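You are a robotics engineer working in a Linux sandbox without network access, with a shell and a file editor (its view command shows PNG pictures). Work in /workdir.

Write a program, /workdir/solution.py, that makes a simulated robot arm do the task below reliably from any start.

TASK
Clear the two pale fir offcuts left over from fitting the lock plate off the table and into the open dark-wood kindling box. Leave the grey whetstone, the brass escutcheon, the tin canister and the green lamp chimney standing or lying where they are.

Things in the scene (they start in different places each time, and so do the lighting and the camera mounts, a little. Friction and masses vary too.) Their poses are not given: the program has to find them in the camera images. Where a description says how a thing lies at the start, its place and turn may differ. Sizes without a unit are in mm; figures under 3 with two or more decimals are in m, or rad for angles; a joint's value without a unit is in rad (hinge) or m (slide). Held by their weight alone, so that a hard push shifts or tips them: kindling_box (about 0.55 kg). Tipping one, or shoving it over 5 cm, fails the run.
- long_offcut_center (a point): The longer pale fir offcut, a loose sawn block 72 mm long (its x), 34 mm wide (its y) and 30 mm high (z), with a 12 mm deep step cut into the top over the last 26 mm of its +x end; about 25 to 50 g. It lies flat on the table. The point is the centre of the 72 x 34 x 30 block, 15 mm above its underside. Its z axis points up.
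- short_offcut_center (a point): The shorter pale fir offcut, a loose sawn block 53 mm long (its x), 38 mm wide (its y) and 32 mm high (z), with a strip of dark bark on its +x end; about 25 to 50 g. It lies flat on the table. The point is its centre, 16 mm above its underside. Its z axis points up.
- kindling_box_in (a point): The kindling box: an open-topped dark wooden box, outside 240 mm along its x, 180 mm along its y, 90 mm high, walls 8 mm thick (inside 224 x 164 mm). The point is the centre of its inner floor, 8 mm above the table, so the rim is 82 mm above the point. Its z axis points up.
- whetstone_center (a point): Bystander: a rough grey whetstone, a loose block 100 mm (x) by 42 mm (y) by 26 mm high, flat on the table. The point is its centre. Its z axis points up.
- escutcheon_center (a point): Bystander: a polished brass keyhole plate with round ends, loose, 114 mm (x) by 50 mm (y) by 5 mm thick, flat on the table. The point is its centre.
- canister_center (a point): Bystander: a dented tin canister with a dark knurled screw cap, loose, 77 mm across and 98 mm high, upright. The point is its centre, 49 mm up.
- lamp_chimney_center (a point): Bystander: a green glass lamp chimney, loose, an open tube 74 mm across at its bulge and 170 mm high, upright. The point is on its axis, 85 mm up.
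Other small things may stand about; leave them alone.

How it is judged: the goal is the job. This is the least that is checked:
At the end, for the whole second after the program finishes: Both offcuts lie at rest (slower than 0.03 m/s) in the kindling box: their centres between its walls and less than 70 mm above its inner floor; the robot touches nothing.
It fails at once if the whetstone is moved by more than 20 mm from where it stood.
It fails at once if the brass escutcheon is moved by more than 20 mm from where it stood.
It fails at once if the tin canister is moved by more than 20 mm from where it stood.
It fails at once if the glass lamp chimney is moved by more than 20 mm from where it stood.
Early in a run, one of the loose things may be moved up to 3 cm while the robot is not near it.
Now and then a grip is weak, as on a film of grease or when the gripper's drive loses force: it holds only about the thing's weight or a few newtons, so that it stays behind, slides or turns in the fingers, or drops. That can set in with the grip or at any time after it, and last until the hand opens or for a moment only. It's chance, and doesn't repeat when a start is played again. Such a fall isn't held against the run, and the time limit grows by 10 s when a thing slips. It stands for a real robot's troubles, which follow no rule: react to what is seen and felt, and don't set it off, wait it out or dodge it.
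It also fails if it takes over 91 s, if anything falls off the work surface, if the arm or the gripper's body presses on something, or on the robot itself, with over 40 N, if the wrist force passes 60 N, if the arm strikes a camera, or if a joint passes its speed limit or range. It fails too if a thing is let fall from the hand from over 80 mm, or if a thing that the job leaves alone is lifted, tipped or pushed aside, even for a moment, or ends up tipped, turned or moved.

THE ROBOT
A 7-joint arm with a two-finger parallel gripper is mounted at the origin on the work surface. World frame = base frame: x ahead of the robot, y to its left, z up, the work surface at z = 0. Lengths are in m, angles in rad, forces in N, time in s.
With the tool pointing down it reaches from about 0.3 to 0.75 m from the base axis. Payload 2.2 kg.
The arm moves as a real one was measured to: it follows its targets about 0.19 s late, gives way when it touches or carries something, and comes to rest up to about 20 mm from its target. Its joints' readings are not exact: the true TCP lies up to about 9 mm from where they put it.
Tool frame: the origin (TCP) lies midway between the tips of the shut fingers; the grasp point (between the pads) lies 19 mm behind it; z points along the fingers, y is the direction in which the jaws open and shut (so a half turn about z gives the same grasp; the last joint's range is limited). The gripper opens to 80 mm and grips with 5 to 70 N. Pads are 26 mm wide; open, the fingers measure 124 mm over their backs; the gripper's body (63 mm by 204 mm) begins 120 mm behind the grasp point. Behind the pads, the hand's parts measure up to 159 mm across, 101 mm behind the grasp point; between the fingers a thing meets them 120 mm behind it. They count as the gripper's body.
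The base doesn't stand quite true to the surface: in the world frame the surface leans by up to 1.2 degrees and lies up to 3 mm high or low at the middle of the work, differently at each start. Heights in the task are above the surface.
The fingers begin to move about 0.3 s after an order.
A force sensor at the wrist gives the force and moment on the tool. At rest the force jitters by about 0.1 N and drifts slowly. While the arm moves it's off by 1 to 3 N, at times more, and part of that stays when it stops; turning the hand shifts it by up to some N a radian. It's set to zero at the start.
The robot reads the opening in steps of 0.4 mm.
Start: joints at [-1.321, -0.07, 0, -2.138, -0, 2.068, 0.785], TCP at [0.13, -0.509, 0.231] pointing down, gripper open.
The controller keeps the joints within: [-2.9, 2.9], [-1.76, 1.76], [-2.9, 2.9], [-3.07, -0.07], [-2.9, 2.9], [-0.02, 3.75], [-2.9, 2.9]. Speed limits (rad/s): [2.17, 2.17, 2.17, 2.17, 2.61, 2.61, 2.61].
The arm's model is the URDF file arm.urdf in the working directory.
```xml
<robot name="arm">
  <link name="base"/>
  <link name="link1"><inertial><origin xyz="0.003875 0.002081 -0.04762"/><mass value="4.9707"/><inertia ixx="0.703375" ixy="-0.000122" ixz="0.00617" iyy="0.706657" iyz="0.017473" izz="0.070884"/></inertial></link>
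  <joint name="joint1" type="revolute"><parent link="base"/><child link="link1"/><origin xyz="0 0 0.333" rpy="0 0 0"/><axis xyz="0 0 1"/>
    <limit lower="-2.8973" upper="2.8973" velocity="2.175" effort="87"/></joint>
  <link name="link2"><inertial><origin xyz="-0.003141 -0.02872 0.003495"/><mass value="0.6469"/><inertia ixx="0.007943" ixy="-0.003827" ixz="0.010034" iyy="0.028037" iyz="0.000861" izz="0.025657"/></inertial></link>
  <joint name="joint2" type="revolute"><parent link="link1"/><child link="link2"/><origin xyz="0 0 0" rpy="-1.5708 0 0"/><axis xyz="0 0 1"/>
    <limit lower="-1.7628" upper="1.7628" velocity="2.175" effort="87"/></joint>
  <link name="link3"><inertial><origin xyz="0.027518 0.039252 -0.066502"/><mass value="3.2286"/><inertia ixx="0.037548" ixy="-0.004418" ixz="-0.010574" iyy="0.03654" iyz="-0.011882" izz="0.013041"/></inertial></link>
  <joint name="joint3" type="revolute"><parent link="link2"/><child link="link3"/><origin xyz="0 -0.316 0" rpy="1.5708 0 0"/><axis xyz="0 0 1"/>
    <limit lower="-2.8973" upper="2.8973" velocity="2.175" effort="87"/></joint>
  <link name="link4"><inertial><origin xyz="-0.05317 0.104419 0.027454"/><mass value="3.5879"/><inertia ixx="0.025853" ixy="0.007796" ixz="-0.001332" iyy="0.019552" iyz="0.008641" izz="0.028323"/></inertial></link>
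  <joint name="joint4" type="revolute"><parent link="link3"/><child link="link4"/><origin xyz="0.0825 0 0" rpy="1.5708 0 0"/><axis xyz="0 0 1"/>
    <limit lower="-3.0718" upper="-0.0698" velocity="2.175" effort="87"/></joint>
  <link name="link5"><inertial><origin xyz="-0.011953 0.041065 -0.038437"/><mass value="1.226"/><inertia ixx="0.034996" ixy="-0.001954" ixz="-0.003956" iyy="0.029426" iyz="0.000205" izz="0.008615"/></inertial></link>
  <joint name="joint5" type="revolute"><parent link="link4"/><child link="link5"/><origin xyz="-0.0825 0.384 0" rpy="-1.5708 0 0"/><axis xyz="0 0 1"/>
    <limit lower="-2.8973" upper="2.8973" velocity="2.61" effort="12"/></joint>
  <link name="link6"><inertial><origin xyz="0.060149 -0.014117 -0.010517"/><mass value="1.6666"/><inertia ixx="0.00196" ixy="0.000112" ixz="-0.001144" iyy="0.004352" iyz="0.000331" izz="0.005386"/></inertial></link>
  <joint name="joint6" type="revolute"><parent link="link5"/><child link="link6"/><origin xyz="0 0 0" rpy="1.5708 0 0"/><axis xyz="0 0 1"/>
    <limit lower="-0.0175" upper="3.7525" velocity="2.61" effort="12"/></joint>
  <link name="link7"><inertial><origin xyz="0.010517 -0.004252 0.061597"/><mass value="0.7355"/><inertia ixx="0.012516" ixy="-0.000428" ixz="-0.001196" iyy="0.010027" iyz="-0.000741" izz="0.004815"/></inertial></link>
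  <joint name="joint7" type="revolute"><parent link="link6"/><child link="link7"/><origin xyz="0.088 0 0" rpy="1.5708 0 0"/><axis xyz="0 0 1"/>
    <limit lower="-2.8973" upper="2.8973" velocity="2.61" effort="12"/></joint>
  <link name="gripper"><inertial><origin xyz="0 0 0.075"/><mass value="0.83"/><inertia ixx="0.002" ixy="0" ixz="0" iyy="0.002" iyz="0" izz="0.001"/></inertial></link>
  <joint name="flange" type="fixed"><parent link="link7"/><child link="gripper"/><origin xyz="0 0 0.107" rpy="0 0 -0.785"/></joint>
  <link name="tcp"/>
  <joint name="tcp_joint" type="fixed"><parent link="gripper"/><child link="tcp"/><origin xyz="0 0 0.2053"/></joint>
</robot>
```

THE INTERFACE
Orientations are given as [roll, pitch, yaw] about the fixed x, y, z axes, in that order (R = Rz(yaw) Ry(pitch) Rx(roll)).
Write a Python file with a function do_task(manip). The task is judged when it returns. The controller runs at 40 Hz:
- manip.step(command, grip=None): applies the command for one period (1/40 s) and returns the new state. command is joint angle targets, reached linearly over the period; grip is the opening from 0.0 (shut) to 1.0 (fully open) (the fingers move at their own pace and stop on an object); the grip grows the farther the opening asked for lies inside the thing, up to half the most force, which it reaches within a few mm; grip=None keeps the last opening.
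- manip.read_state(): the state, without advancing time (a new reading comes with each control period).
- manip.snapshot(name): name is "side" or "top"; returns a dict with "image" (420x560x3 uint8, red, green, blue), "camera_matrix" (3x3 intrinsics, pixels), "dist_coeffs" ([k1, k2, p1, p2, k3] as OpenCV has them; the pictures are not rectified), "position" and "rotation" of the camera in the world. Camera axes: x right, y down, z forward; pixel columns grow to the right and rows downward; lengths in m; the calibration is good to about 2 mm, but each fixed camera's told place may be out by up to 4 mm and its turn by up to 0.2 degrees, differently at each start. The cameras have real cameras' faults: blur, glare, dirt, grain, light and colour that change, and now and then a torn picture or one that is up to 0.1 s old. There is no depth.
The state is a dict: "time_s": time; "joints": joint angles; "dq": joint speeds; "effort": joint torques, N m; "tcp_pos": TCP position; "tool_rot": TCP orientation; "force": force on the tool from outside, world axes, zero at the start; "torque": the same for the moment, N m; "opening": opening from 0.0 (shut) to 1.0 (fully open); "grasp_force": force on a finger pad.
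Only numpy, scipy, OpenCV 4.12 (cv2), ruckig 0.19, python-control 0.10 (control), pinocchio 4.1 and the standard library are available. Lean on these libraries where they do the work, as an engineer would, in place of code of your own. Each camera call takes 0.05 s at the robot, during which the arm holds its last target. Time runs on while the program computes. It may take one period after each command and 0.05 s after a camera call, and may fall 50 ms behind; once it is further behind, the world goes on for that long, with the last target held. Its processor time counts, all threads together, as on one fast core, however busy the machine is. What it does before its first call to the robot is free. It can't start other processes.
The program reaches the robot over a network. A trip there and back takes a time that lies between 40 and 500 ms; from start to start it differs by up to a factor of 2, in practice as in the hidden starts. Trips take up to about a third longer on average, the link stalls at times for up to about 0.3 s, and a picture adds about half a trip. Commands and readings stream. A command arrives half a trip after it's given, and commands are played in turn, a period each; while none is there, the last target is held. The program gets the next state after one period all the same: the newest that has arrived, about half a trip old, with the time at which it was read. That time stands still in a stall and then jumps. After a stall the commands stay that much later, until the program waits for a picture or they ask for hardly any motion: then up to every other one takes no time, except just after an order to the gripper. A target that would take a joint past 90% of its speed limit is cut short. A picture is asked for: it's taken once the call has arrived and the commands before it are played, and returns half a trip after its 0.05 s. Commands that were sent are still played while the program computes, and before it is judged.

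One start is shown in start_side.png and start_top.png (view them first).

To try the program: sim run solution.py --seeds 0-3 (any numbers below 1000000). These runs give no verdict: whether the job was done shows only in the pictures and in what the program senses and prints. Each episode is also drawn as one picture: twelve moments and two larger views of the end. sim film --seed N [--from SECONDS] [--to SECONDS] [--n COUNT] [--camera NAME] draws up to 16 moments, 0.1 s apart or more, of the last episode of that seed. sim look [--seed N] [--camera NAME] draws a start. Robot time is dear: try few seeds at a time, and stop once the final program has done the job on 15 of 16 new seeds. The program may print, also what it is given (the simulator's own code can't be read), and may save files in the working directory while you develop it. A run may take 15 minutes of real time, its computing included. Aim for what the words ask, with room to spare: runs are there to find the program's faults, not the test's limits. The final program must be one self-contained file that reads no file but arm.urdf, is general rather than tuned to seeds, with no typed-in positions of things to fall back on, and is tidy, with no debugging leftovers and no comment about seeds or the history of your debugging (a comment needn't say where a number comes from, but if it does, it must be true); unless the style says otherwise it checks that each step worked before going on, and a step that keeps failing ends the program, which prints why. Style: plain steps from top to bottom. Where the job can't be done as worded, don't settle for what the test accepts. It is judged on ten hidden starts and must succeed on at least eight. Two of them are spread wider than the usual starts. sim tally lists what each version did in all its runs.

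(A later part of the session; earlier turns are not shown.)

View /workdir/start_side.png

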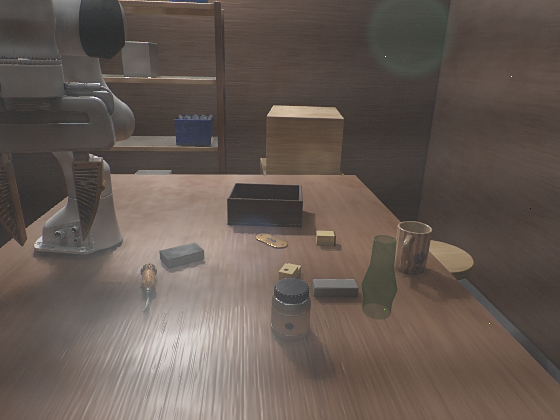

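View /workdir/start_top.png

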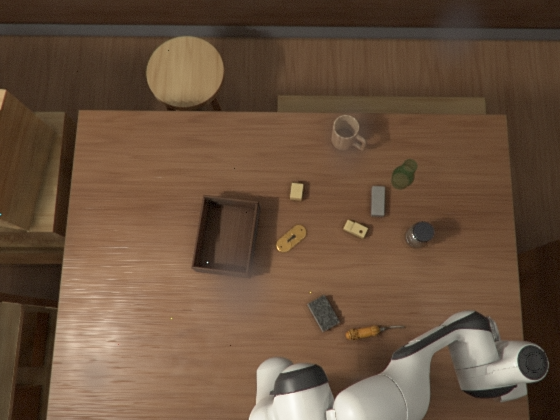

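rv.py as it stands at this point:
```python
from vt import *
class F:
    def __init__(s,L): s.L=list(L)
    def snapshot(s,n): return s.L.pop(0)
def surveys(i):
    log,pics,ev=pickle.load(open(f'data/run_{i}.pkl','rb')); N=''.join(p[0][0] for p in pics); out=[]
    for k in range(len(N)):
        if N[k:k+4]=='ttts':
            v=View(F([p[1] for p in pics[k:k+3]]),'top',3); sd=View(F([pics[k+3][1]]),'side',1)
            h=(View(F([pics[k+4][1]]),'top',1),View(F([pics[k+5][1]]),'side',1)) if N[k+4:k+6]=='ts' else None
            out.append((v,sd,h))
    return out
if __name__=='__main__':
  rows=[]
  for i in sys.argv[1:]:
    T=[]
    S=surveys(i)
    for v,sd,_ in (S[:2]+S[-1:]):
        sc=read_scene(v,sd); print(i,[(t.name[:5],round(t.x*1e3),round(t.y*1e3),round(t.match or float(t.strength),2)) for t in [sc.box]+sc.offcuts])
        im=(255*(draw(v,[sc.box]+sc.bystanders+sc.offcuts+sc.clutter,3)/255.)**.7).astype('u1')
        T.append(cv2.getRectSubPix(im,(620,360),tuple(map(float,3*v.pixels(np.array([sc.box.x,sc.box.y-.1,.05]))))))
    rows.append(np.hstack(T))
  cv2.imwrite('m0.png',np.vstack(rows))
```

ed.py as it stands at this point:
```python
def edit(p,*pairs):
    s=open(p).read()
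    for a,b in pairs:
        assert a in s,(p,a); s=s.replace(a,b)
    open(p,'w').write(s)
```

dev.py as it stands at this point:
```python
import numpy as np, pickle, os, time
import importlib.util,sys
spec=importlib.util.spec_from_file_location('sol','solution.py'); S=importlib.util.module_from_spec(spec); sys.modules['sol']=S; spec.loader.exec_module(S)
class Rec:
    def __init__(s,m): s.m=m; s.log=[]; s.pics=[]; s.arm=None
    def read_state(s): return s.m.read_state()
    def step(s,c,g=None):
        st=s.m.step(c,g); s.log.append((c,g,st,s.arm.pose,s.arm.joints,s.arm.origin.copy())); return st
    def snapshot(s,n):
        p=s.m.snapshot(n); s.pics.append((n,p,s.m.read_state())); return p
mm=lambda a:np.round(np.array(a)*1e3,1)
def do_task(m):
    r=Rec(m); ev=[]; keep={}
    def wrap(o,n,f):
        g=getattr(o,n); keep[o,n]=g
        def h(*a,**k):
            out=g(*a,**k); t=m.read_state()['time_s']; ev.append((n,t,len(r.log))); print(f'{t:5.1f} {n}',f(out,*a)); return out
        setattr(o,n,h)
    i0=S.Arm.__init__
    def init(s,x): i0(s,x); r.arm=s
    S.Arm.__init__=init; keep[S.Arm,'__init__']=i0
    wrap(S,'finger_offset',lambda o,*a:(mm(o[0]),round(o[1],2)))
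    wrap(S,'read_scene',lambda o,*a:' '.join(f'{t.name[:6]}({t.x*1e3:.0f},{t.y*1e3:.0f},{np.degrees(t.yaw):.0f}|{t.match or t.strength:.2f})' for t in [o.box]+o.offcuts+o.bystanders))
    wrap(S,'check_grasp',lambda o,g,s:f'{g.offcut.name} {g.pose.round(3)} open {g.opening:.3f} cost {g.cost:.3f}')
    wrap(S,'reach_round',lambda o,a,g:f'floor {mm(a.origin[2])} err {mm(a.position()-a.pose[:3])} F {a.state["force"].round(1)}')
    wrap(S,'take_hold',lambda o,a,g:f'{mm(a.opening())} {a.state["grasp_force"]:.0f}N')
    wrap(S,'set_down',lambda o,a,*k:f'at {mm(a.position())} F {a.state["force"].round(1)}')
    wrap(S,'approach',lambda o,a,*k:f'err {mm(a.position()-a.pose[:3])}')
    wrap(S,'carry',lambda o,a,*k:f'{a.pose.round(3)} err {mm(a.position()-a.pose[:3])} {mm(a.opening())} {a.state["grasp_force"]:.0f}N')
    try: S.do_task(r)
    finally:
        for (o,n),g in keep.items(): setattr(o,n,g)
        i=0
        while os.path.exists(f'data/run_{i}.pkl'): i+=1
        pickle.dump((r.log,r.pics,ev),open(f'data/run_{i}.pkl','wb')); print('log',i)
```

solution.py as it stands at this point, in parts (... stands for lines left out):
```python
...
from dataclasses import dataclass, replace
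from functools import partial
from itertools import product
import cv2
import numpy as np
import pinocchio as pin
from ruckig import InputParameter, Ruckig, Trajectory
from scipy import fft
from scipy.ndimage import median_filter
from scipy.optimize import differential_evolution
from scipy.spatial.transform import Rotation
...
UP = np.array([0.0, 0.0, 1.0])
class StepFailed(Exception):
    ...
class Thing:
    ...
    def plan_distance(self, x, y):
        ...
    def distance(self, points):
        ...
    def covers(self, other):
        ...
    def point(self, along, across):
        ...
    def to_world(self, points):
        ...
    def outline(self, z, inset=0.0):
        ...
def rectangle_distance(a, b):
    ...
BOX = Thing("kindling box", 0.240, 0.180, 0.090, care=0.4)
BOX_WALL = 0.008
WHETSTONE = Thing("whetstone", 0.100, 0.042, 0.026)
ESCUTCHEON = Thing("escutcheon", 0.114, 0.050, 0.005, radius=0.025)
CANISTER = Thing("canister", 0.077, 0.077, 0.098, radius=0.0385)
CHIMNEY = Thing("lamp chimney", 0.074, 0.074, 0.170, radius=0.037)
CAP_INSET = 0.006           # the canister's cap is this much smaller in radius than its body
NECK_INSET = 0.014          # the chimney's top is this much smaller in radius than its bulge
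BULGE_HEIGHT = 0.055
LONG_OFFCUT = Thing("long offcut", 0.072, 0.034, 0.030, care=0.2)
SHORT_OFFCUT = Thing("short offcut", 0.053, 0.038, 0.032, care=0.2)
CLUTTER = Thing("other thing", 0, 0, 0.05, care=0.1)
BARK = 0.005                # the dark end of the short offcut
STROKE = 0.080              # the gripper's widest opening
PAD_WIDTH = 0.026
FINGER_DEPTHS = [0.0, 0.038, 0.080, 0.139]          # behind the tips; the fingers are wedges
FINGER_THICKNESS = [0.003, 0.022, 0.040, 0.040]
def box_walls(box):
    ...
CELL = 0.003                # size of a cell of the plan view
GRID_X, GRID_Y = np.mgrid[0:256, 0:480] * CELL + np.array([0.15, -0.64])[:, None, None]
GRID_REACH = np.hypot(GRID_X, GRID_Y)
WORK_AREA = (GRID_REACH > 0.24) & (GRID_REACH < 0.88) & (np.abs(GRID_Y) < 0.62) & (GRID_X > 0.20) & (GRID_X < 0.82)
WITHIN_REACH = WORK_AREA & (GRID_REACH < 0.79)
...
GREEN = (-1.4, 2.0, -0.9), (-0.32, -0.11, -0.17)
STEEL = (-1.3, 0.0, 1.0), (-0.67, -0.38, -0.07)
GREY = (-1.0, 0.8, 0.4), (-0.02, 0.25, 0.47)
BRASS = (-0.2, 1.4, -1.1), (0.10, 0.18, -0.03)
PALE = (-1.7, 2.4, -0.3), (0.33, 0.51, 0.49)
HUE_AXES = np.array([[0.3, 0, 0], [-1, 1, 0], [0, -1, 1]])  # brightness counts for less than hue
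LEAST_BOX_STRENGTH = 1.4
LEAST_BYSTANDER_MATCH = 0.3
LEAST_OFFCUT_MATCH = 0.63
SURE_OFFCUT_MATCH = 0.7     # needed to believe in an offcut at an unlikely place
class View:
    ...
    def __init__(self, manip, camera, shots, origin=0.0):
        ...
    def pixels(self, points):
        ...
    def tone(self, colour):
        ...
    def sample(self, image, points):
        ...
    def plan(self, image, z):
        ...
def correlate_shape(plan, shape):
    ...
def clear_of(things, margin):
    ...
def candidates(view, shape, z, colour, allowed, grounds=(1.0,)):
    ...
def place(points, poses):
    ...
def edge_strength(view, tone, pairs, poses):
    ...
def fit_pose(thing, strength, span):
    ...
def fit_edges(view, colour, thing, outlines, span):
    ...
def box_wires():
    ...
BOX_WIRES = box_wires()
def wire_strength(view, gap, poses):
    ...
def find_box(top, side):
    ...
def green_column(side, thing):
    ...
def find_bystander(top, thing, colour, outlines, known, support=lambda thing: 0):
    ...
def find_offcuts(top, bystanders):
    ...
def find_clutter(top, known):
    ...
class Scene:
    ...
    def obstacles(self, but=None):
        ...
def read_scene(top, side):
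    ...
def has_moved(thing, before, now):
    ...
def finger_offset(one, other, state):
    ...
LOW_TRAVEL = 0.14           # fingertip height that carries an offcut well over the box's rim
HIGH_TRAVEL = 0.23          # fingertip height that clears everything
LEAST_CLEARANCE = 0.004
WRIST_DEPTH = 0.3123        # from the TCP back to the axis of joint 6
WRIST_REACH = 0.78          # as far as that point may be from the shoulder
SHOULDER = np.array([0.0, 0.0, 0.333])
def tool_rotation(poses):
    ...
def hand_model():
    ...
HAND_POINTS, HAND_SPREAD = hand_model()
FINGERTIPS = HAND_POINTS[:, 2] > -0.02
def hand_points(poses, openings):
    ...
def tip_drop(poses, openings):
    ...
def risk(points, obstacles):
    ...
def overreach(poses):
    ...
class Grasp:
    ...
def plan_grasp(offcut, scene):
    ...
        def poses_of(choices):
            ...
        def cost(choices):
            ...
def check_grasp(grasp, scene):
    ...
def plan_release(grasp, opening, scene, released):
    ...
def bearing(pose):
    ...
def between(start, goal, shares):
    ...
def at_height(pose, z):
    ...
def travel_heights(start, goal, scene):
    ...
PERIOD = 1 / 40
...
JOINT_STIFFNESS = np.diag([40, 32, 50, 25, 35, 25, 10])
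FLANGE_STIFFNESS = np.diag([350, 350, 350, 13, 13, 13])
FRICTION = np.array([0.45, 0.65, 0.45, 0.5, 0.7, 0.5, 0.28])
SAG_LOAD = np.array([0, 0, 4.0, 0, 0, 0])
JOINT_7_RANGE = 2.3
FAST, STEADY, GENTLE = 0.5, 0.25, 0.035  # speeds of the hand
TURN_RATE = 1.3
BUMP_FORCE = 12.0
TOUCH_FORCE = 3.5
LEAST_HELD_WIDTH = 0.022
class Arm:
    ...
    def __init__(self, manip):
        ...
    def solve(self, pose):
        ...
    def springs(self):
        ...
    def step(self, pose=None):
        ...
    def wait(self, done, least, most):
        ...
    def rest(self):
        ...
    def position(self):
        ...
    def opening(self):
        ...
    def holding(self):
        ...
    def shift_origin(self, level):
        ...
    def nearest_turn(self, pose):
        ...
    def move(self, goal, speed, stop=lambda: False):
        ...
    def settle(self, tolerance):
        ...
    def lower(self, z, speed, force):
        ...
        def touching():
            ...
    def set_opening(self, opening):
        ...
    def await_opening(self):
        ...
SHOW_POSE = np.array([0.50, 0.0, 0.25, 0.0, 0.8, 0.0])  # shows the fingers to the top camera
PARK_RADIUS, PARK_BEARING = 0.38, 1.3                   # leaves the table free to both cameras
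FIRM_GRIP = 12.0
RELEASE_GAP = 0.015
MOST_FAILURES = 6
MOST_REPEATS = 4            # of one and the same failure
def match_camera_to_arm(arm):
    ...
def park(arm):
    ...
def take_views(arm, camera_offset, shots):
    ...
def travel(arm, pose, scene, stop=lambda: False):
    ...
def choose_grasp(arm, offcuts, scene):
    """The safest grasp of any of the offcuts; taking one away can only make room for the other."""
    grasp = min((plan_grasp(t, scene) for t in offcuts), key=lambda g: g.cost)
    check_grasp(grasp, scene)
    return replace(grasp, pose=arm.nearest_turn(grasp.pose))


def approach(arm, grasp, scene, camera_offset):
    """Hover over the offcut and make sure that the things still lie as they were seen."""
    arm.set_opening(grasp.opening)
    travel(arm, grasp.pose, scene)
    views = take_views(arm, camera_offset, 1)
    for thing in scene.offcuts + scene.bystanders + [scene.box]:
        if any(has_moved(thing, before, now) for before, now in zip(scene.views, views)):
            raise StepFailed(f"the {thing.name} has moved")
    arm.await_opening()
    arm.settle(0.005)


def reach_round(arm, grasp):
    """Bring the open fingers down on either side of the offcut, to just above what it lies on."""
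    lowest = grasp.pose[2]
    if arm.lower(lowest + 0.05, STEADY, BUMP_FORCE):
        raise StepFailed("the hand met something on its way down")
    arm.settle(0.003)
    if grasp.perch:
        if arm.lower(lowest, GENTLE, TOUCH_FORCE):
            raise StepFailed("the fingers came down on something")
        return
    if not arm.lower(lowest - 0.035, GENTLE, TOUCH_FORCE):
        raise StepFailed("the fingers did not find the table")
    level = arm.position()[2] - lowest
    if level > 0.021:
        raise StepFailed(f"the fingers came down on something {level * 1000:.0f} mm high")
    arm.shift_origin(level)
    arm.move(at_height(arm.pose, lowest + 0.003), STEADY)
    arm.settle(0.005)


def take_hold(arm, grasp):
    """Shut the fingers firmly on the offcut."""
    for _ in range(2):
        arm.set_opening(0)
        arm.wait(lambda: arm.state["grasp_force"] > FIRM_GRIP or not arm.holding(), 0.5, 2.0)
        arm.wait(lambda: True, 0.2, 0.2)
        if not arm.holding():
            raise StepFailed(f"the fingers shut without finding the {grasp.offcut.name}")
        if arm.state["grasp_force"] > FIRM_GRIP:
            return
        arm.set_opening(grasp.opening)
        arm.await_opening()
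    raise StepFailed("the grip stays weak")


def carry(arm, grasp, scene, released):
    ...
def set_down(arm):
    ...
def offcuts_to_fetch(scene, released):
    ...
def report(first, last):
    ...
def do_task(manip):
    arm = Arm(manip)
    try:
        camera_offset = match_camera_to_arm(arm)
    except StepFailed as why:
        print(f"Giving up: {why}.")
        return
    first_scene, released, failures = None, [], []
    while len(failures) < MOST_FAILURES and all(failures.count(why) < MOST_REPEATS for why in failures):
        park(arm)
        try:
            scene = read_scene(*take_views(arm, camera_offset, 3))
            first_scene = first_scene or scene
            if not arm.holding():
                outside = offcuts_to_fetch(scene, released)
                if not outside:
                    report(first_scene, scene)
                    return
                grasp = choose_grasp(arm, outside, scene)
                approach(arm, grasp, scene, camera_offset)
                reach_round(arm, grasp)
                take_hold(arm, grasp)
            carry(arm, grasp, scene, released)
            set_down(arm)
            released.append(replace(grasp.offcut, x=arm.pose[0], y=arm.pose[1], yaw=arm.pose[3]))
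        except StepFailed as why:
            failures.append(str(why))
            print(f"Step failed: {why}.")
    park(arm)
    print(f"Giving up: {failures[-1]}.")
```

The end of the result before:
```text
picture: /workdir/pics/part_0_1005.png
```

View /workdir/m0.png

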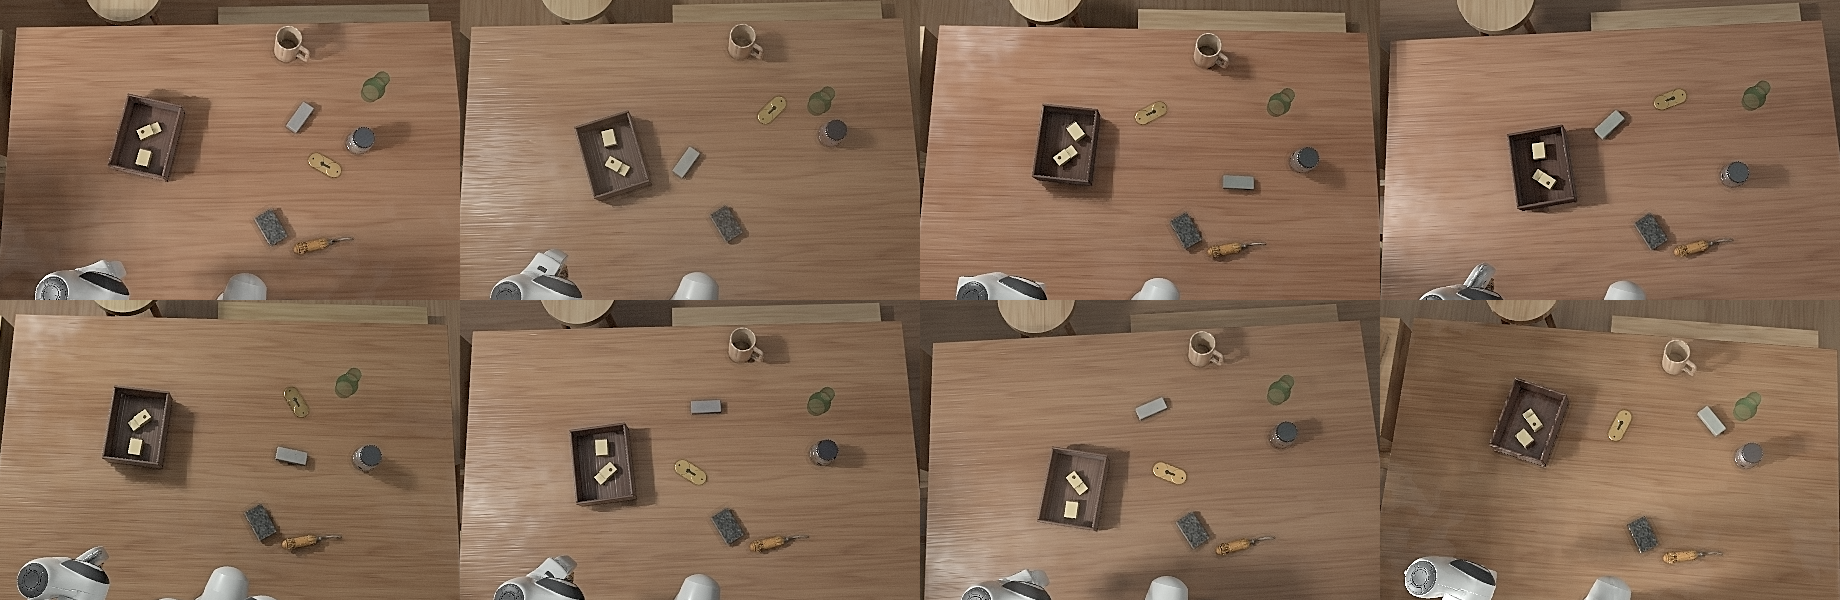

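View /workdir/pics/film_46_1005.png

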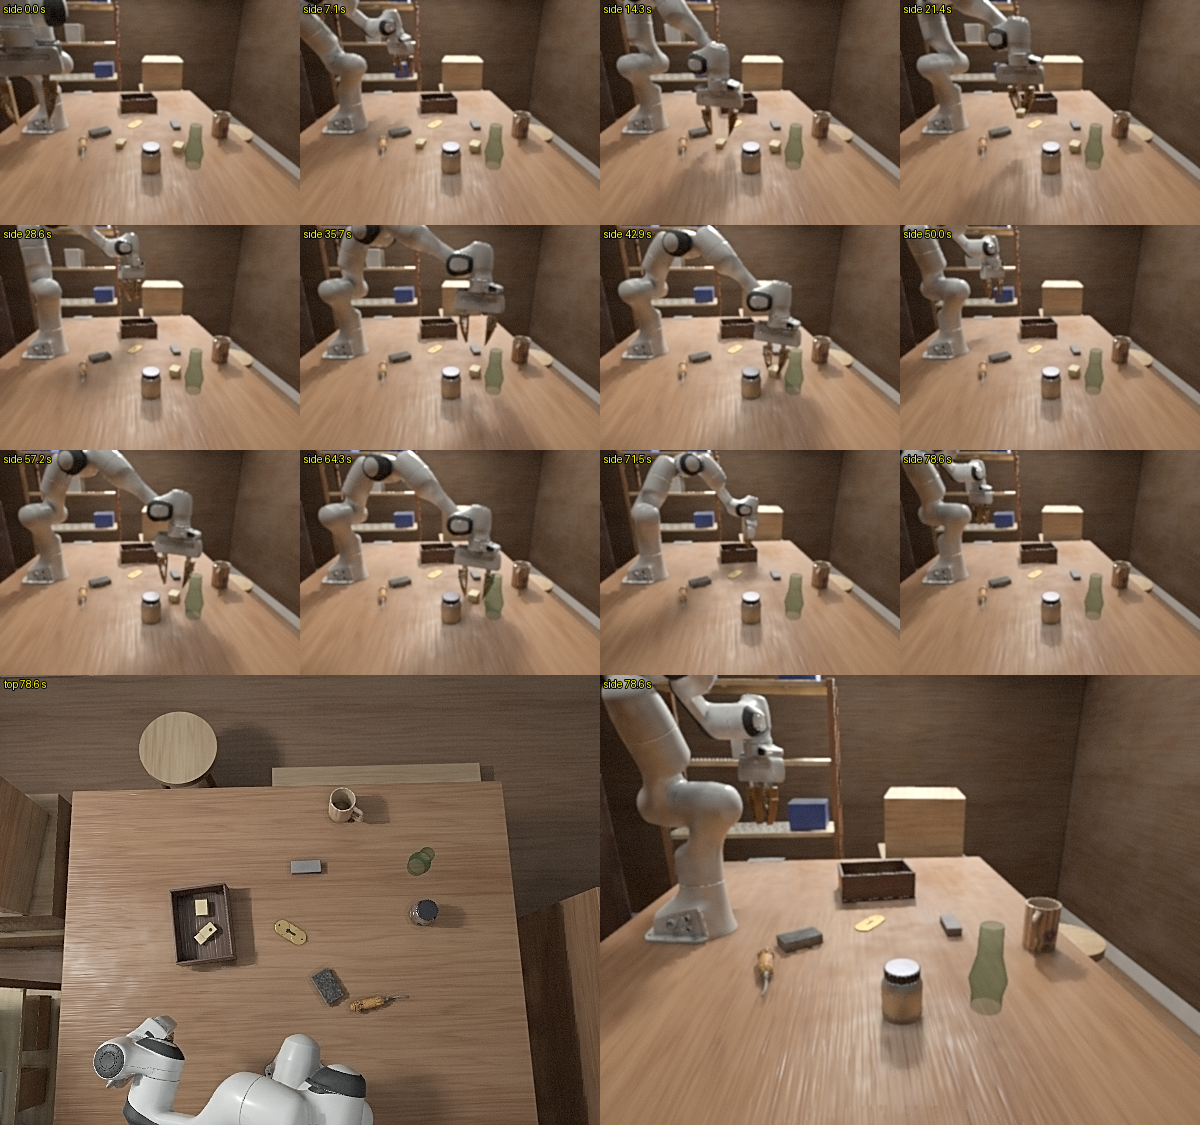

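```bash
cd /workdir; sim film --seed 1005 --from 39.5 --to 48 --n 12 --camera side; sim run solution.py --seeds 1008-1015
```

```text
picture: /workdir/pics/part_1_1005.png
seed 1008: ran (55.76 s, 2.48 s of it while the program computed)
  peaks (forces smoothed over 0.04 s; joint_speed as a share of its limit): {'wrist_N': 12.93, 'joint_speed': 0.52}
  printed:
    Done: no offcut is left on the table and 2 can be seen in the box. The bystanders are within 1 mm of where they were first seen.
seed 1009: ran (53.88 s, 2.1 s of it while the program computed)
  peaks (forces smoothed over 0.04 s; joint_speed as a share of its limit): {'wrist_N': 11.41, 'joint_speed': 0.52}
  printed:
    Done: no offcut is left on the table and 2 can be seen in the box. The bystanders are within 2 mm of where they were first seen.
seed 1010: ran (52.7 s, 1.94 s of it while the program computed)
  peaks (forces smoothed over 0.04 s; joint_speed as a share of its limit): {'wrist_N': 10.01, 'joint_speed': 0.52}
  printed:
    Done: no offcut is left on the table and 2 can be seen in the box. The bystanders are within 1 mm of where they were first seen.
seed 1011: ran (58.89 s, 2.01 s of it while the program computed)
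  peaks (forces smoothed over 0.04 s; joint_speed as a share of its limit): {'wrist_N': 12.43, 'joint_speed': 0.53}
  printed:
    Done: no offcut is left on the table and 2 can be seen in the box. The bystanders are within 2 mm of where they were first seen.
seed 1012: ran (58.1 s, 2.13 s of it while the program computed)
  peaks (forces smoothed over 0.04 s; joint_speed as a share of its limit): {'wrist_N': 13.8, 'joint_speed': 0.54}
  printed:
    Done: no offcut is left on the table and 2 can be seen in the box. The bystanders are within 3 mm of where they were first seen.
seed 1013: ran (63.43 s, 3.52 s of it while the program computed)
  peaks (forces smoothed over 0.04 s; joint_speed as a share of its limit): {'wrist_N': 11.67, 'joint_speed': 0.56}
  printed:
    Step failed: the long offcut has moved.
    Step failed: the long offcut has moved.
    Step failed: the long offcut has moved.
    Step failed: the long offcut has moved.
    Giving up: the long offcut has moved.
seed 1014: ran (55.09 s, 1.62 s of it while the program computed)
  peaks (forces smoothed over 0.04 s; joint_speed as a share of its limit): {'wrist_N': 11.06, 'joint_speed': 0.65}
  printed:
    Done: no offcut is left on the table and 2 can be seen in the box. The bystanders are within 1 mm of where they were first seen.
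seed 1015: ran (57.88 s, 1.77 s of it while the program computed)
  peaks (forces smoothed over 0.04 s; joint_speed as a share of its limit): {'wrist_N': 14.25, 'joint_speed': 0.52}
  printed:
    Done: no offcut is left on the table and 2 can be seen in the box. The bystanders are within 3 mm of where they were first seen.
seed 1008 drawn, picture: /workdir/pics/film_54_1008.png
seed 1009 drawn, picture: /workdir/pics/film_54_1009.png
seed 1010 drawn, picture: /workdir/pics/film_54_1010.png
seed 1011 drawn, picture: /workdir/pics/film_54_1011.png
seed 1012 drawn, picture: /workdir/pics/film_54_1012.png
seed 1013 drawn, picture: /workdir/pics/film_54_1013.png
seed 1014 drawn, picture: /workdir/pics/film_54_1014.png
seed 1015 drawn, picture: /workdir/pics/film_54_1015.png
8 run
```

```bash
cd /workdir; sed -i 's/^    try: S.do_task/    S.MOST_REPEATS=int(open("rep.txt").read())\n    try: S.do_task/' dev.py; echo 1 > rep.txt; sim run dev.py --seeds 1013
cat > a14.py <<'E'
from rv import *
def sm(thing,before,now):
    o=np.vstack([thing.to_world(thing.outline(z)[0]) for z in (0,thing.height)]); c=before.pixels(o); lo,hi=c.min(0),c.max(0); ce,sz=(lo+hi)/2,np.int32(hi-lo)+3
    p,a=(np.dstack([cv2.getRectSubPix(ch,sz+e,ce) for ch in cv2.split(v.hues)]) for v,e in((before,0),(now,36)))
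    s=cv2.matchTemplate(a,p,cv2.TM_CCOEFF_NORMED); return tuple(int(x)-18 for x in np.unravel_index(s.argmax(),s.shape)),round(float(s.max()),2),round(float(s[17:20,17:20].max()),2)
if __name__=='__main__':
  T=[]
  for v,sd,h in surveys(18):
    if h is None: continue
    sc=read_scene(v,sd); t=sc.offcuts[0]; print(t.name,sm(t,v,h[0]),sm(t,sd,h[1]))
    T.append(np.hstack([cv2.getRectSubPix(draw(w,[t],4),(400,400),tuple(map(float,4*w.pixels(np.array([t.x,t.y,0]))))) for w in (v,h[0],sd,h[1])]))
  cv2.imwrite('m0.png',np.vstack(T))
E
python a14.py
```

View /workdir/m0.png

View /workdir/pics/part_1_1005.png

```text
seed 1013: ran (38.71 s, 2.04 s of it while the program computed)
  peaks (forces smoothed over 0.04 s; joint_speed as a share of its limit): {'wrist_N': 11.68, 'joint_speed': 0.56}
  printed:
      5.0 finger_offset (array([-7.5, -1.5,  0. ]), np.float64(0.92))
      8.9 read_scene kindli(620,313,-2|3.39) long o(459,-105,65|0.94) short (540,-274,16|0.88) whetst(672,-219,62|0.91) canist(482,-414,0|0.91) escutc(656,11,39|0.71) lamp c(644,-395,0|0.71)
      9.1 check_grasp long offcut [ 0.459 -0.105  0.     1.134  0.     0.   ] open 0.080 cost 0.004
     12.5 approach err [-0.2 -2.3  1. ]
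     17.6 reach_round floor 0.2 err [2.2 0.7 1.7] F [ 0.3 -1.4 -0.1]
     18.8 take_hold 32.0 35N
     21.9 carry [0.65  0.312 0.14  0.753 0.    0.   ] err [-3.   4.1  3.6] 32.0 35N
     25.6 set_down at [649.2 317.4  20.1] F [ 0.2 -1.1  0. ]
     30.4 read_scene kindli(620,313,-3|3.38) long o(650,317,45|0.84) short (540,-274,16|0.88) whetst(672,-219,63|0.91) canist(482,-414,0|0.91) escutc(656,11,39|0.71) lamp c(644,-395,0|0.71)
     30.5 check_grasp short offcut [ 0.541 -0.273  0.002  0.283  0.129 -0.01 ] open 0.080 cost 0.011
    Step failed: the long offcut has moved.
    Giving up: the long offcut has moved.
    log 18
seed 1013 drawn, picture: /workdir/pics/film_55_1013.png
1 run
long offcut ((18, 0), 0.41, 0.27) ((0, 0), 1.0, 1.0)
long offcut ((0, 0), 1.0, 1.0) ((-1, 14), 0.89, 0.78)
```

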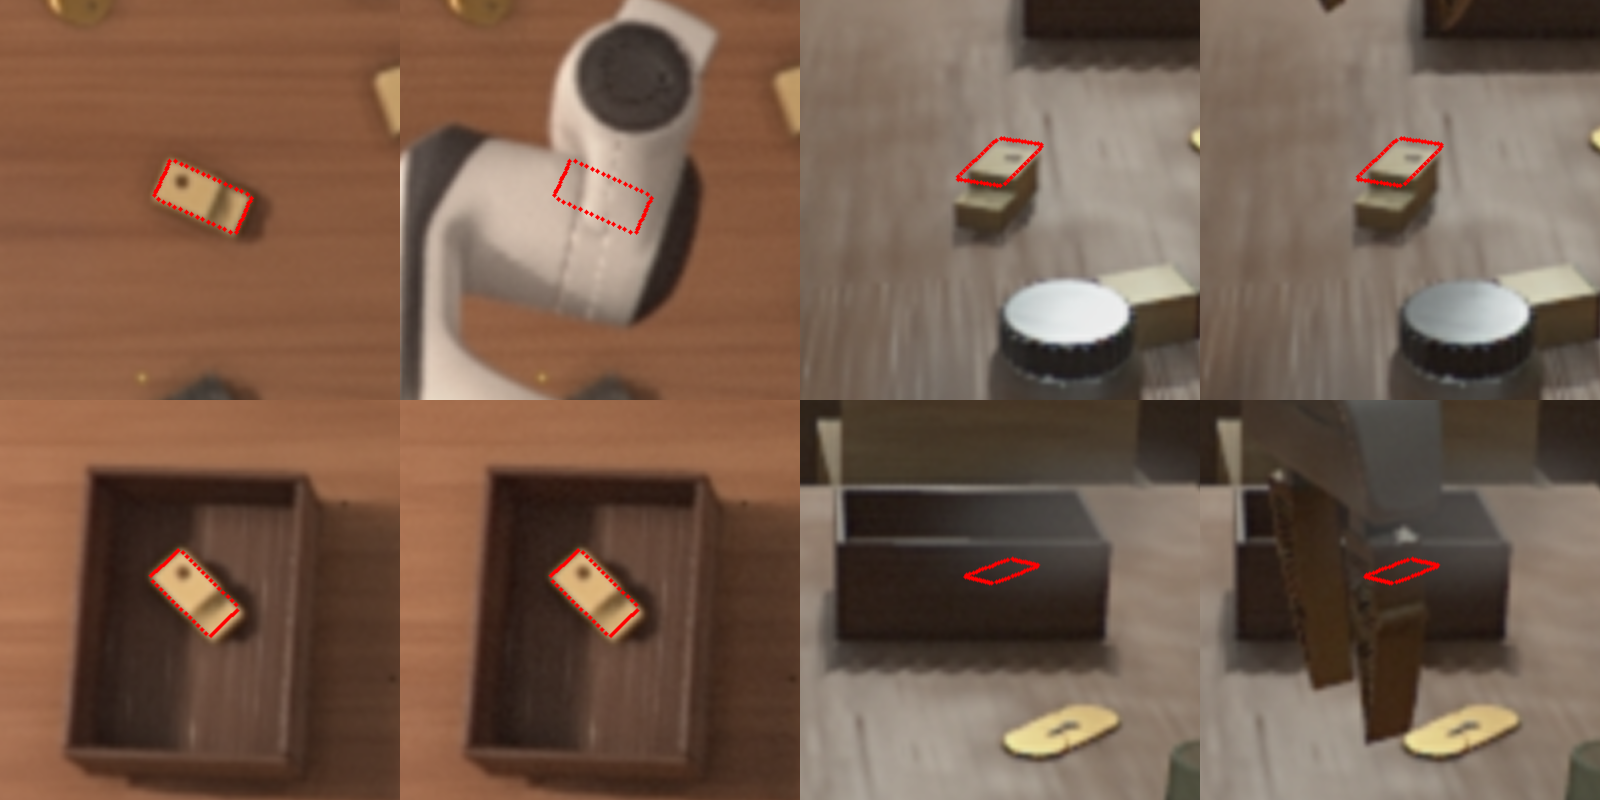

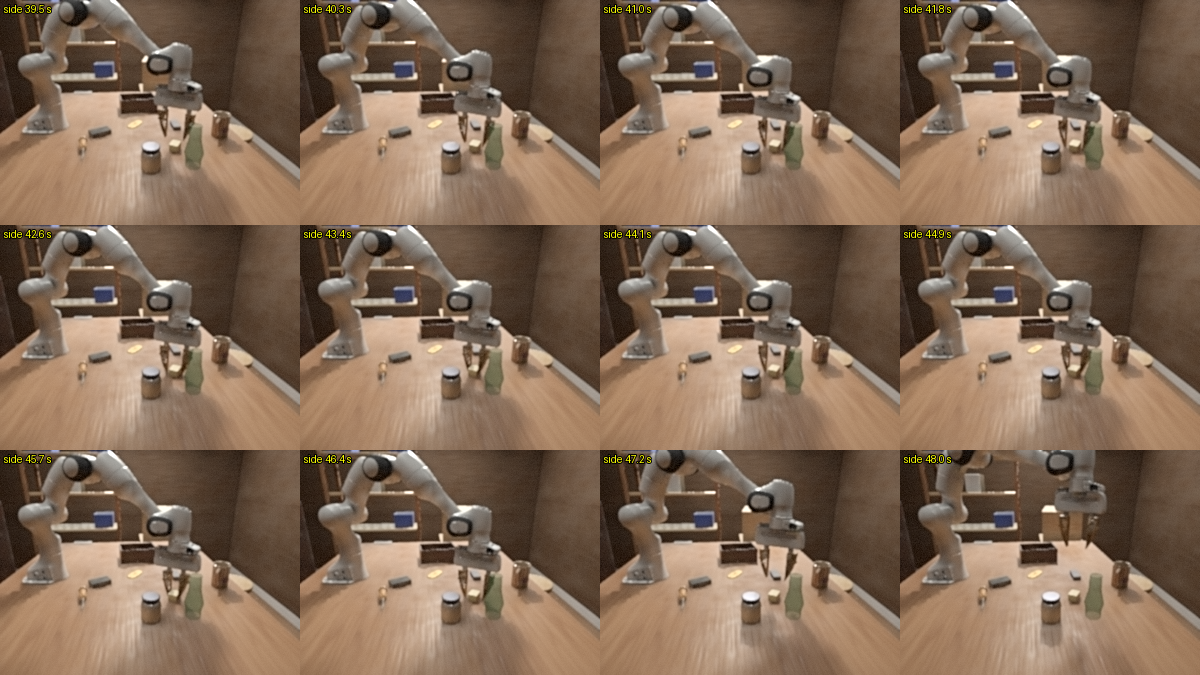

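```bash
cd /workdir; python - <<'E'
from ed import edit
s=open('src/f_task.py').read(); a=s.index('def approach('); b=s.index('def reach_round')
s=s[:a]+'''def approach(arm, grasp, scene, camera_offset, doubted):
    """Hover over the offcut and make sure that the things still lie as they were seen.

    A thing that seems to have moved is added to `doubted`; the fresh look that follows settles the matter.
    """
    arm.set_opening(grasp.opening)
    travel(arm, grasp.pose, scene)
    views = take_views(arm, camera_offset, 1)
    for thing in [t for t in scene.offcuts if not scene.box.covers(t)] + scene.bystanders + [scene.box]:
        if thing.name not in doubted and any(has_moved(thing, *pair) for pair in zip(scene.views, views)):
            doubted.add(thing.name)
            raise StepFailed(f"the {thing.name} seems to have moved")
    arm.await_opening()
    arm.settle(0.005)


'''+s[b:]
open('src/f_task.py','w').write(s)
edit('src/f_task.py',("scene, camera_offset)\n                reach","scene, camera_offset, doubted)\n                reach"),
("first_scene, released, failures = None, [], []","first_scene, doubted, released, failures = None, set(), [], []"),
("    for _ in range(2):\n        arm.set_opening(0)","    for _ in range(3):\n        arm.set_opening(0)"),
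('"""Shut the fingers firmly on the offcut."""','"""Shut the fingers on the offcut, and grip afresh if the grip feels weak."""'))
E
cat src/*.py > solution.py; echo 4 > rep.txt
cat > a15.py <<'E'
from a14 import *
from multiprocessing import Pool
def f(i):
    R=[]
    for v,sd,h in surveys(i):
        if h is None: continue
        sc=read_scene(v,sd)
        for t in [t for t in sc.offcuts if not sc.box.covers(t)]+sc.bystanders+[sc.box]:
            for k,(a,b) in enumerate(zip((v,sd),h)):
                d,m,z=sm(t,a,b); R.append((has_moved(t,a,b),m if m>z+.02 else 0,z,i,t.name,k))
    return R
R=sum(Pool(4).map(f,range(19)),[]); print(len(R),sum(r[0] for r in R),sorted(R,key=lambda r:-r[1])[:6])
E
OMP_NUM_THREADS=1 python a15.py; md5sum solution.py; sim run solution.py --seeds 1013; sim run solution.py --seeds 2000-2007
```

```text
564 0 [(np.False_, 0.8, 0.77, 18, 'escutcheon', 1), (np.False_, 0.69, 0.01, 12, 'escutcheon', 1), (np.False_, 0.59, 0.5, 6, 'whetstone', 0), (np.False_, 0.55, 0.52, 7, 'short offcut', 0), (np.False_, 0.54, 0.42, 4, 'whetstone', 0), (np.False_, 0.54, 0.22, 8, 'short offcut', 0)]
359d1f1da56a0cebb7cf1313e5fc1c66  solution.py
seed 1013: ran (52.78 s, 2.08 s of it while the program computed)
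  peaks (forces smoothed over 0.04 s; joint_speed as a share of its limit): {'wrist_N': 11.28, 'joint_speed': 0.56}
  printed:
    Done: no offcut is left on the table and 2 can be seen in the box. The bystanders are within 1 mm of where they were first seen.
seed 1013 drawn, picture: /workdir/pics/film_56_1013.png
1 run
seed 2000: ran (57.33 s, 1.95 s of it while the program computed)
  peaks (forces smoothed over 0.04 s; joint_speed as a share of its limit): {'wrist_N': 11.64, 'joint_speed': 0.52}
  printed:
    Done: no offcut is left on the table and 2 can be seen in the box. The bystanders are within 3 mm of where they were first seen.
seed 2001: ran (55.48 s, 1.82 s of it while the program computed)
  peaks (forces smoothed over 0.04 s; joint_speed as a share of its limit): {'wrist_N': 13.35, 'joint_speed': 0.52}
  printed:
    Done: no offcut is left on the table and 2 can be seen in the box. The bystanders are within 3 mm of where they were first seen.
seed 2002: ran (56.37 s, 2.06 s of it while the program computed)
  peaks (forces smoothed over 0.04 s; joint_speed as a share of its limit): {'wrist_N': 14.52, 'joint_speed': 0.53}
  printed:
    Done: no offcut is left on the table and 2 can be seen in the box. The bystanders are within 2 mm of where they were first seen.
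seed 2003: ran (58.76 s, 1.97 s of it while the program computed)
  peaks (forces smoothed over 0.04 s; joint_speed as a share of its limit): {'wrist_N': 14.35, 'joint_speed': 0.55}
  printed:
    Done: no offcut is left on the table and 2 can be seen in the box. The bystanders are within 1 mm of where they were first seen.
seed 2004: ran (56.12 s, 1.8 s of it while the program computed)
  peaks (forces smoothed over 0.04 s; joint_speed as a share of its limit): {'wrist_N': 15.32, 'joint_speed': 0.64}
  printed:
    Done: no offcut is left on the table and 2 can be seen in the box. The bystanders are within 3 mm of where they were first seen.
seed 2005: ran (54.03 s, 2.08 s of it while the program computed)
  peaks (forces smoothed over 0.04 s; joint_speed as a share of its limit): {'wrist_N': 9.32, 'joint_speed': 0.53}
  printed:
    Done: no offcut is left on the table and 2 can be seen in the box. The bystanders are within 1 mm of where they were first seen.
seed 2006: ran (56.56 s, 2.08 s of it while the program computed)
  peaks (forces smoothed over 0.04 s; joint_speed as a share of its limit): {'wrist_N': 13.93, 'joint_speed': 0.52}
  printed:
    Done: no offcut is left on the table and 2 can be seen in the box. The bystanders are within 2 mm of where they were first seen.
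seed 2007: ran (56.8 s, 1.97 s of it while the program computed)
  peaks (forces smoothed over 0.04 s; joint_speed as a share of its limit): {'wrist_N': 11.01, 'joint_speed': 0.61}
  printed:
    Done: no offcut is left on the table and 2 can be seen in the box. The bystanders are within 1 mm of where they were first seen.
seed 2000 drawn, picture: /workdir/pics/film_64_2000.png
seed 2001 drawn, picture: /workdir/pics/film_64_2001.png
seed 2002 drawn, picture: /workdir/pics/film_64_2002.png
seed 2003 drawn, picture: /workdir/pics/film_64_2003.png
seed 2004 drawn, picture: /workdir/pics/film_64_2004.png
seed 2005 drawn, picture: /workdir/pics/film_64_2005.png
seed 2006 drawn, picture: /workdir/pics/film_64_2006.png
seed 2007 drawn, picture: /workdir/pics/film_64_2007.png
8 run
```

```bash
cd /workdir; sim run solution.py --seeds 2008-2015; python -c "
import cv2,numpy as np,glob
T=[cv2.imread(glob.glob(f'pics/film_*_{s}.png')[0])[760:1060,60:520] for s in range(2000,2016)]
cv2.imwrite('m0.png',np.vstack([np.hstack(T[i:i+4]) for i in range(0,16,4)]))
T=[cv2.imread(glob.glob(f'pics/film_54_{s}.png')[0])[760:1060,60:520] for s in range(1008,1016)]
cv2.imwrite('m1.png',np.vstack([np.hstack(T[i:i+4]) for i in range(0,8,4)]))"; sim tally; grep -n -i 'seed\|dbg\|debug' solution.py; md5sum solution.py
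```

View /workdir/m0.png

View /workdir/m1.png

```text
seed 2008: ran (55.97 s, 1.82 s of it while the program computed)
  peaks (forces smoothed over 0.04 s; joint_speed as a share of its limit): {'wrist_N': 11.63, 'joint_speed': 0.52}
  printed:
    Done: no offcut is left on the table and 2 can be seen in the box. The bystanders are within 0 mm of where they were first seen.
seed 2009: ran (55.99 s, 3.2 s of it while the program computed)
  peaks (forces smoothed over 0.04 s; joint_speed as a share of its limit): {'wrist_N': 12.03, 'joint_speed': 0.54}
  printed:
    Done: no offcut is left on the table and 2 can be seen in the box. The bystanders are within 1 mm of where they were first seen.
seed 2010: ran (54.68 s, 1.74 s of it while the program computed)
  peaks (forces smoothed over 0.04 s; joint_speed as a share of its limit): {'wrist_N': 8.73, 'joint_speed': 0.53}
  printed:
    Done: no offcut is left on the table and 2 can be seen in the box. The bystanders are within 1 mm of where they were first seen.
seed 2011: ran (53.48 s, 2.06 s of it while the program computed)
  peaks (forces smoothed over 0.04 s; joint_speed as a share of its limit): {'wrist_N': 11.94, 'joint_speed': 0.56}
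  printed:
    Done: no offcut is left on the table and 2 can be seen in the box. The bystanders are within 2 mm of where they were first seen.
seed 2012: ran (55.38 s, 2.53 s of it while the program computed)
  peaks (forces smoothed over 0.04 s; joint_speed as a share of its limit): {'wrist_N': 11.0, 'joint_speed': 0.58}
  printed:
    Done: no offcut is left on the table and 2 can be seen in the box. The bystanders are within 2 mm of where they were first seen.
seed 2013: ran (59.13 s, 2.83 s of it while the program computed)
  peaks (forces smoothed over 0.04 s; joint_speed as a share of its limit): {'wrist_N': 14.58, 'joint_speed': 0.59}
  printed:
    Done: no offcut is left on the table and 2 can be seen in the box. The bystanders are within 2 mm of where they were first seen.
seed 2014: ran (55.14 s, 2.1 s of it while the program computed)
  peaks (forces smoothed over 0.04 s; joint_speed as a share of its limit): {'wrist_N': 13.57, 'joint_speed': 0.52}
  printed:
    Done: no offcut is left on the table and 2 can be seen in the box. The bystanders are within 2 mm of where they were first seen.
seed 2015: ran (53.29 s, 1.95 s of it while the program computed)
  peaks (forces smoothed over 0.04 s; joint_speed as a share of its limit): {'wrist_N': 12.27, 'joint_speed': 0.54}
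  printed:
    Done: no offcut is left on the table and 2 can be seen in the box. The bystanders are within 1 mm of where they were first seen.
seed 2008 drawn, picture: /workdir/pics/film_72_2008.png
seed 2009 drawn, picture: /workdir/pics/film_72_2009.png
seed 2010 drawn, picture: /workdir/pics/film_72_2010.png
seed 2011 drawn, picture: /workdir/pics/film_72_2011.png
seed 2012 drawn, picture: /workdir/pics/film_72_2012.png
seed 2013 drawn, picture: /workdir/pics/film_72_2013.png
seed 2014 drawn, picture: /workdir/pics/film_72_2014.png
seed 2015 drawn, picture: /workdir/pics/film_72_2015.png
8 run
version 1, cap.py: 5 runs, on seeds 0,9,11,13,22; peak wrist force 0 N, highest fall 0 mm, largest shift of a thing to be left alone 0 mm
version 2, probe.py: 1 runs, on seeds 0; peak wrist force 14 N, highest fall 0 mm, largest shift of a thing to be left alone 0 mm
version 3, cap.py: 14 runs, on seeds 17,26,32,37,39,45,59,65,70,72,83,88,95,111; peak wrist force 0 N, highest fall 0 mm, largest shift of a thing to be left alone 0 mm
version 4, dev.py: 1 runs, on seeds 11; peak wrist force 9 N, highest fall 2 mm, largest shift of a thing to be left alone 0 mm
version 5, dev.py: 12 runs, on seeds 25,29,45,72,88,117,200-205; peak wrist force 16 N, highest fall 8 mm, largest shift of a thing to be left alone 0 mm
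version 6, inj.py: 2 runs, on seeds 206-207; peak wrist force 14 N, highest fall 112 mm, largest shift of a thing to be left alone 0 mm
version 7, inj2.py: 1 runs, on seeds 208; peak wrist force 12 N, highest fall 0 mm, largest shift of a thing to be left alone 0 mm
version 8, inj3.py: 2 runs, on seeds 209; peak wrist force 16 N, highest fall 0 mm, largest shift of a thing to be left alone 0 mm
version 9, solution.py: 16 runs, on seeds 1000-1015; peak wrist force 21 N, highest fall 1 mm, largest shift of a thing to be left alone 0 mm
version 10, dev.py: 1 runs, on seeds 1013; peak wrist force 12 N, highest fall 0 mm, largest shift of a thing to be left alone 0 mm
version 11, solution.py as it stands: 17 runs, on seeds 1013,2000-2015; peak wrist force 15 N, highest fall 1 mm, largest shift of a thing to be left alone 0 mm
359d1f1da56a0cebb7cf1313e5fc1c66  solution.py
```

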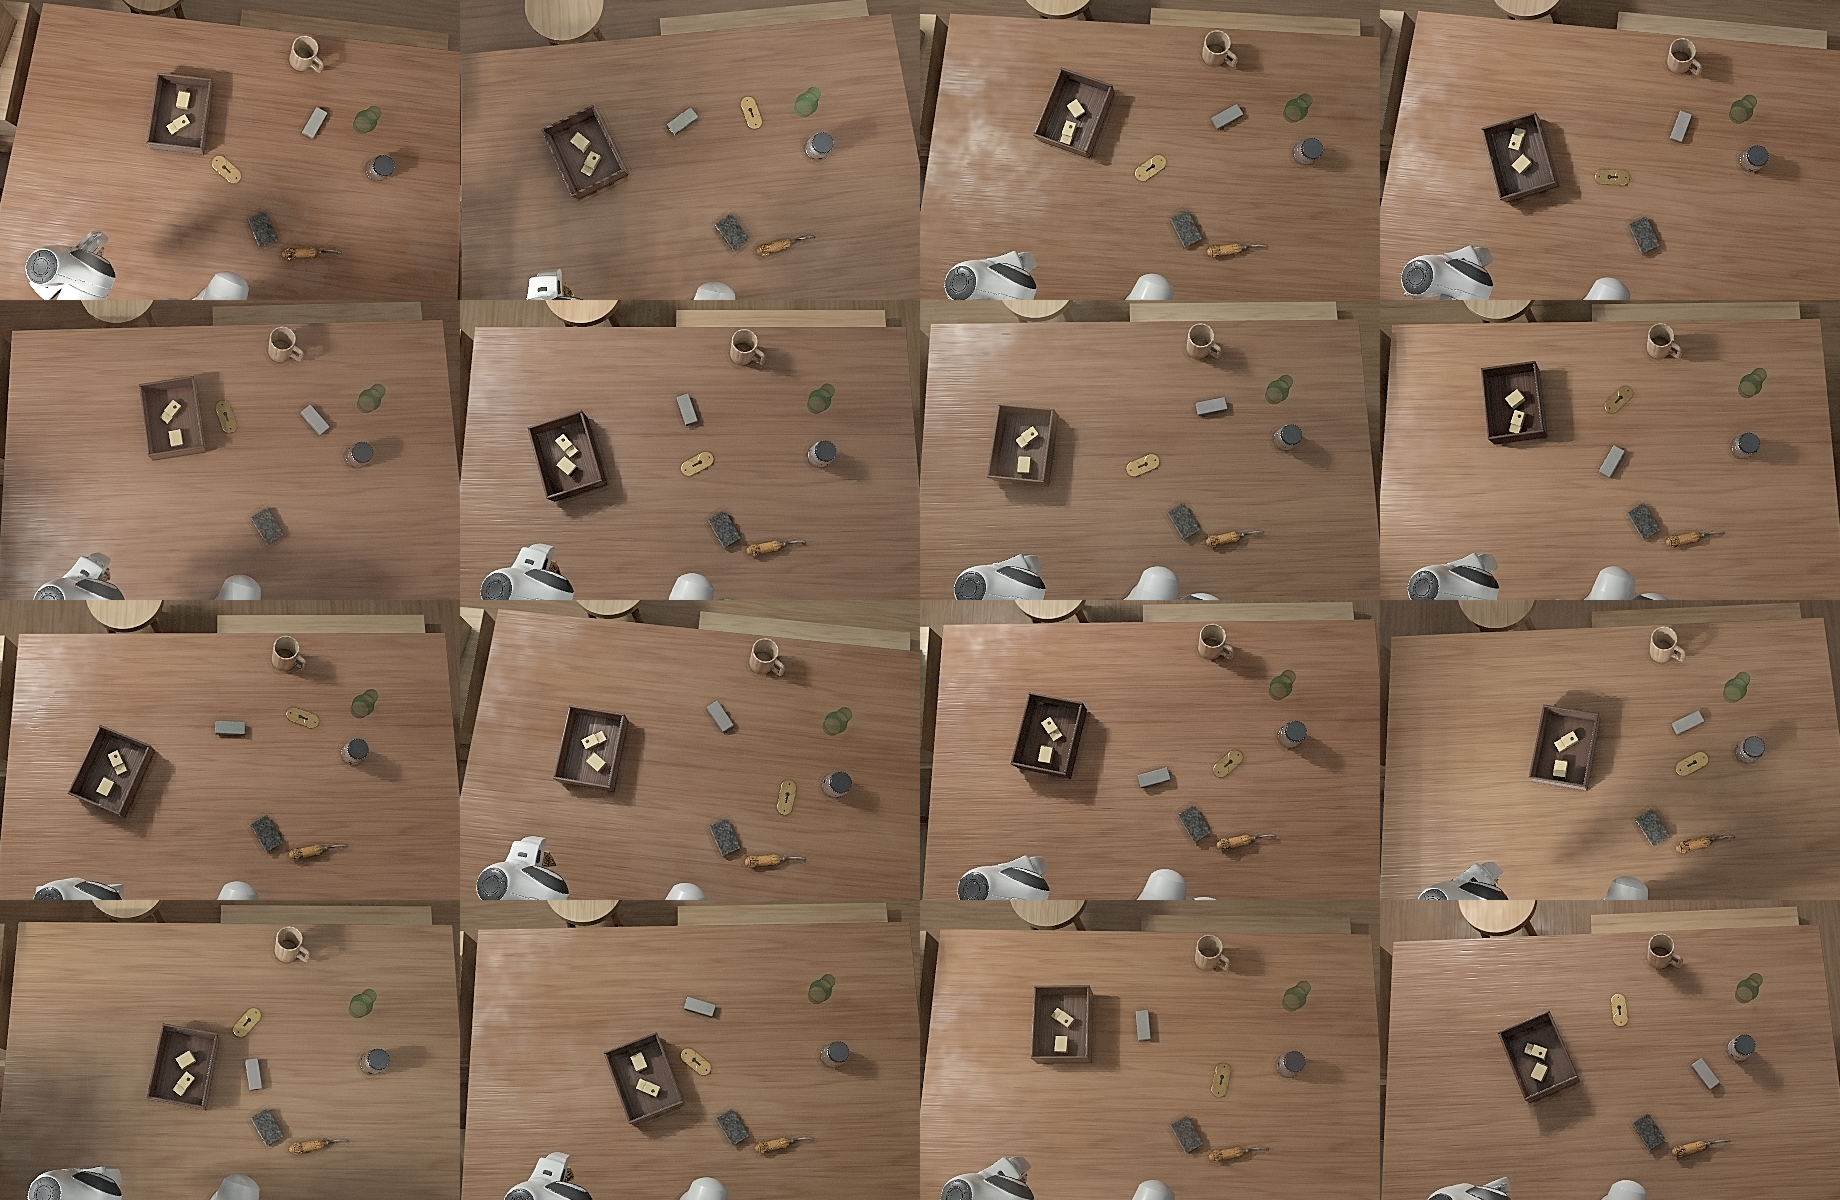

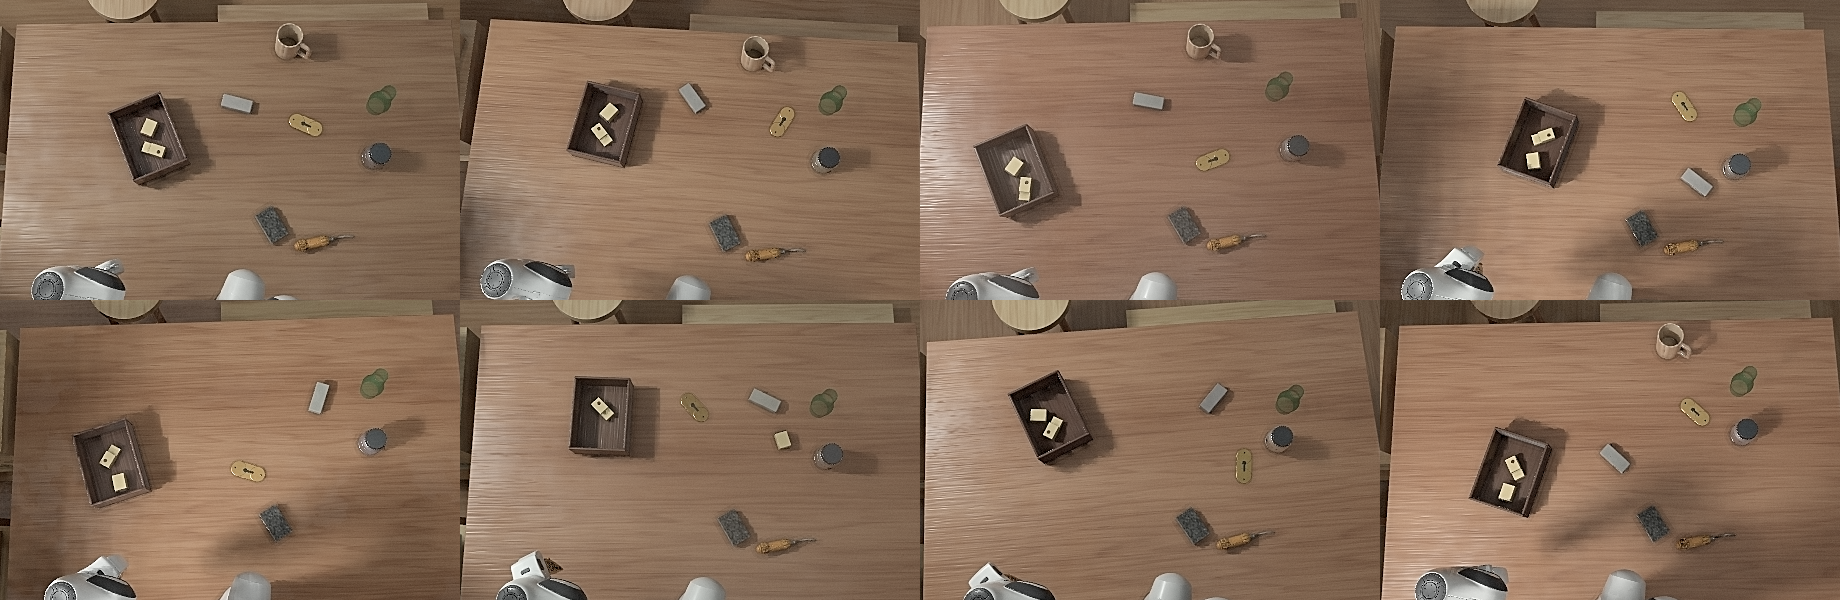

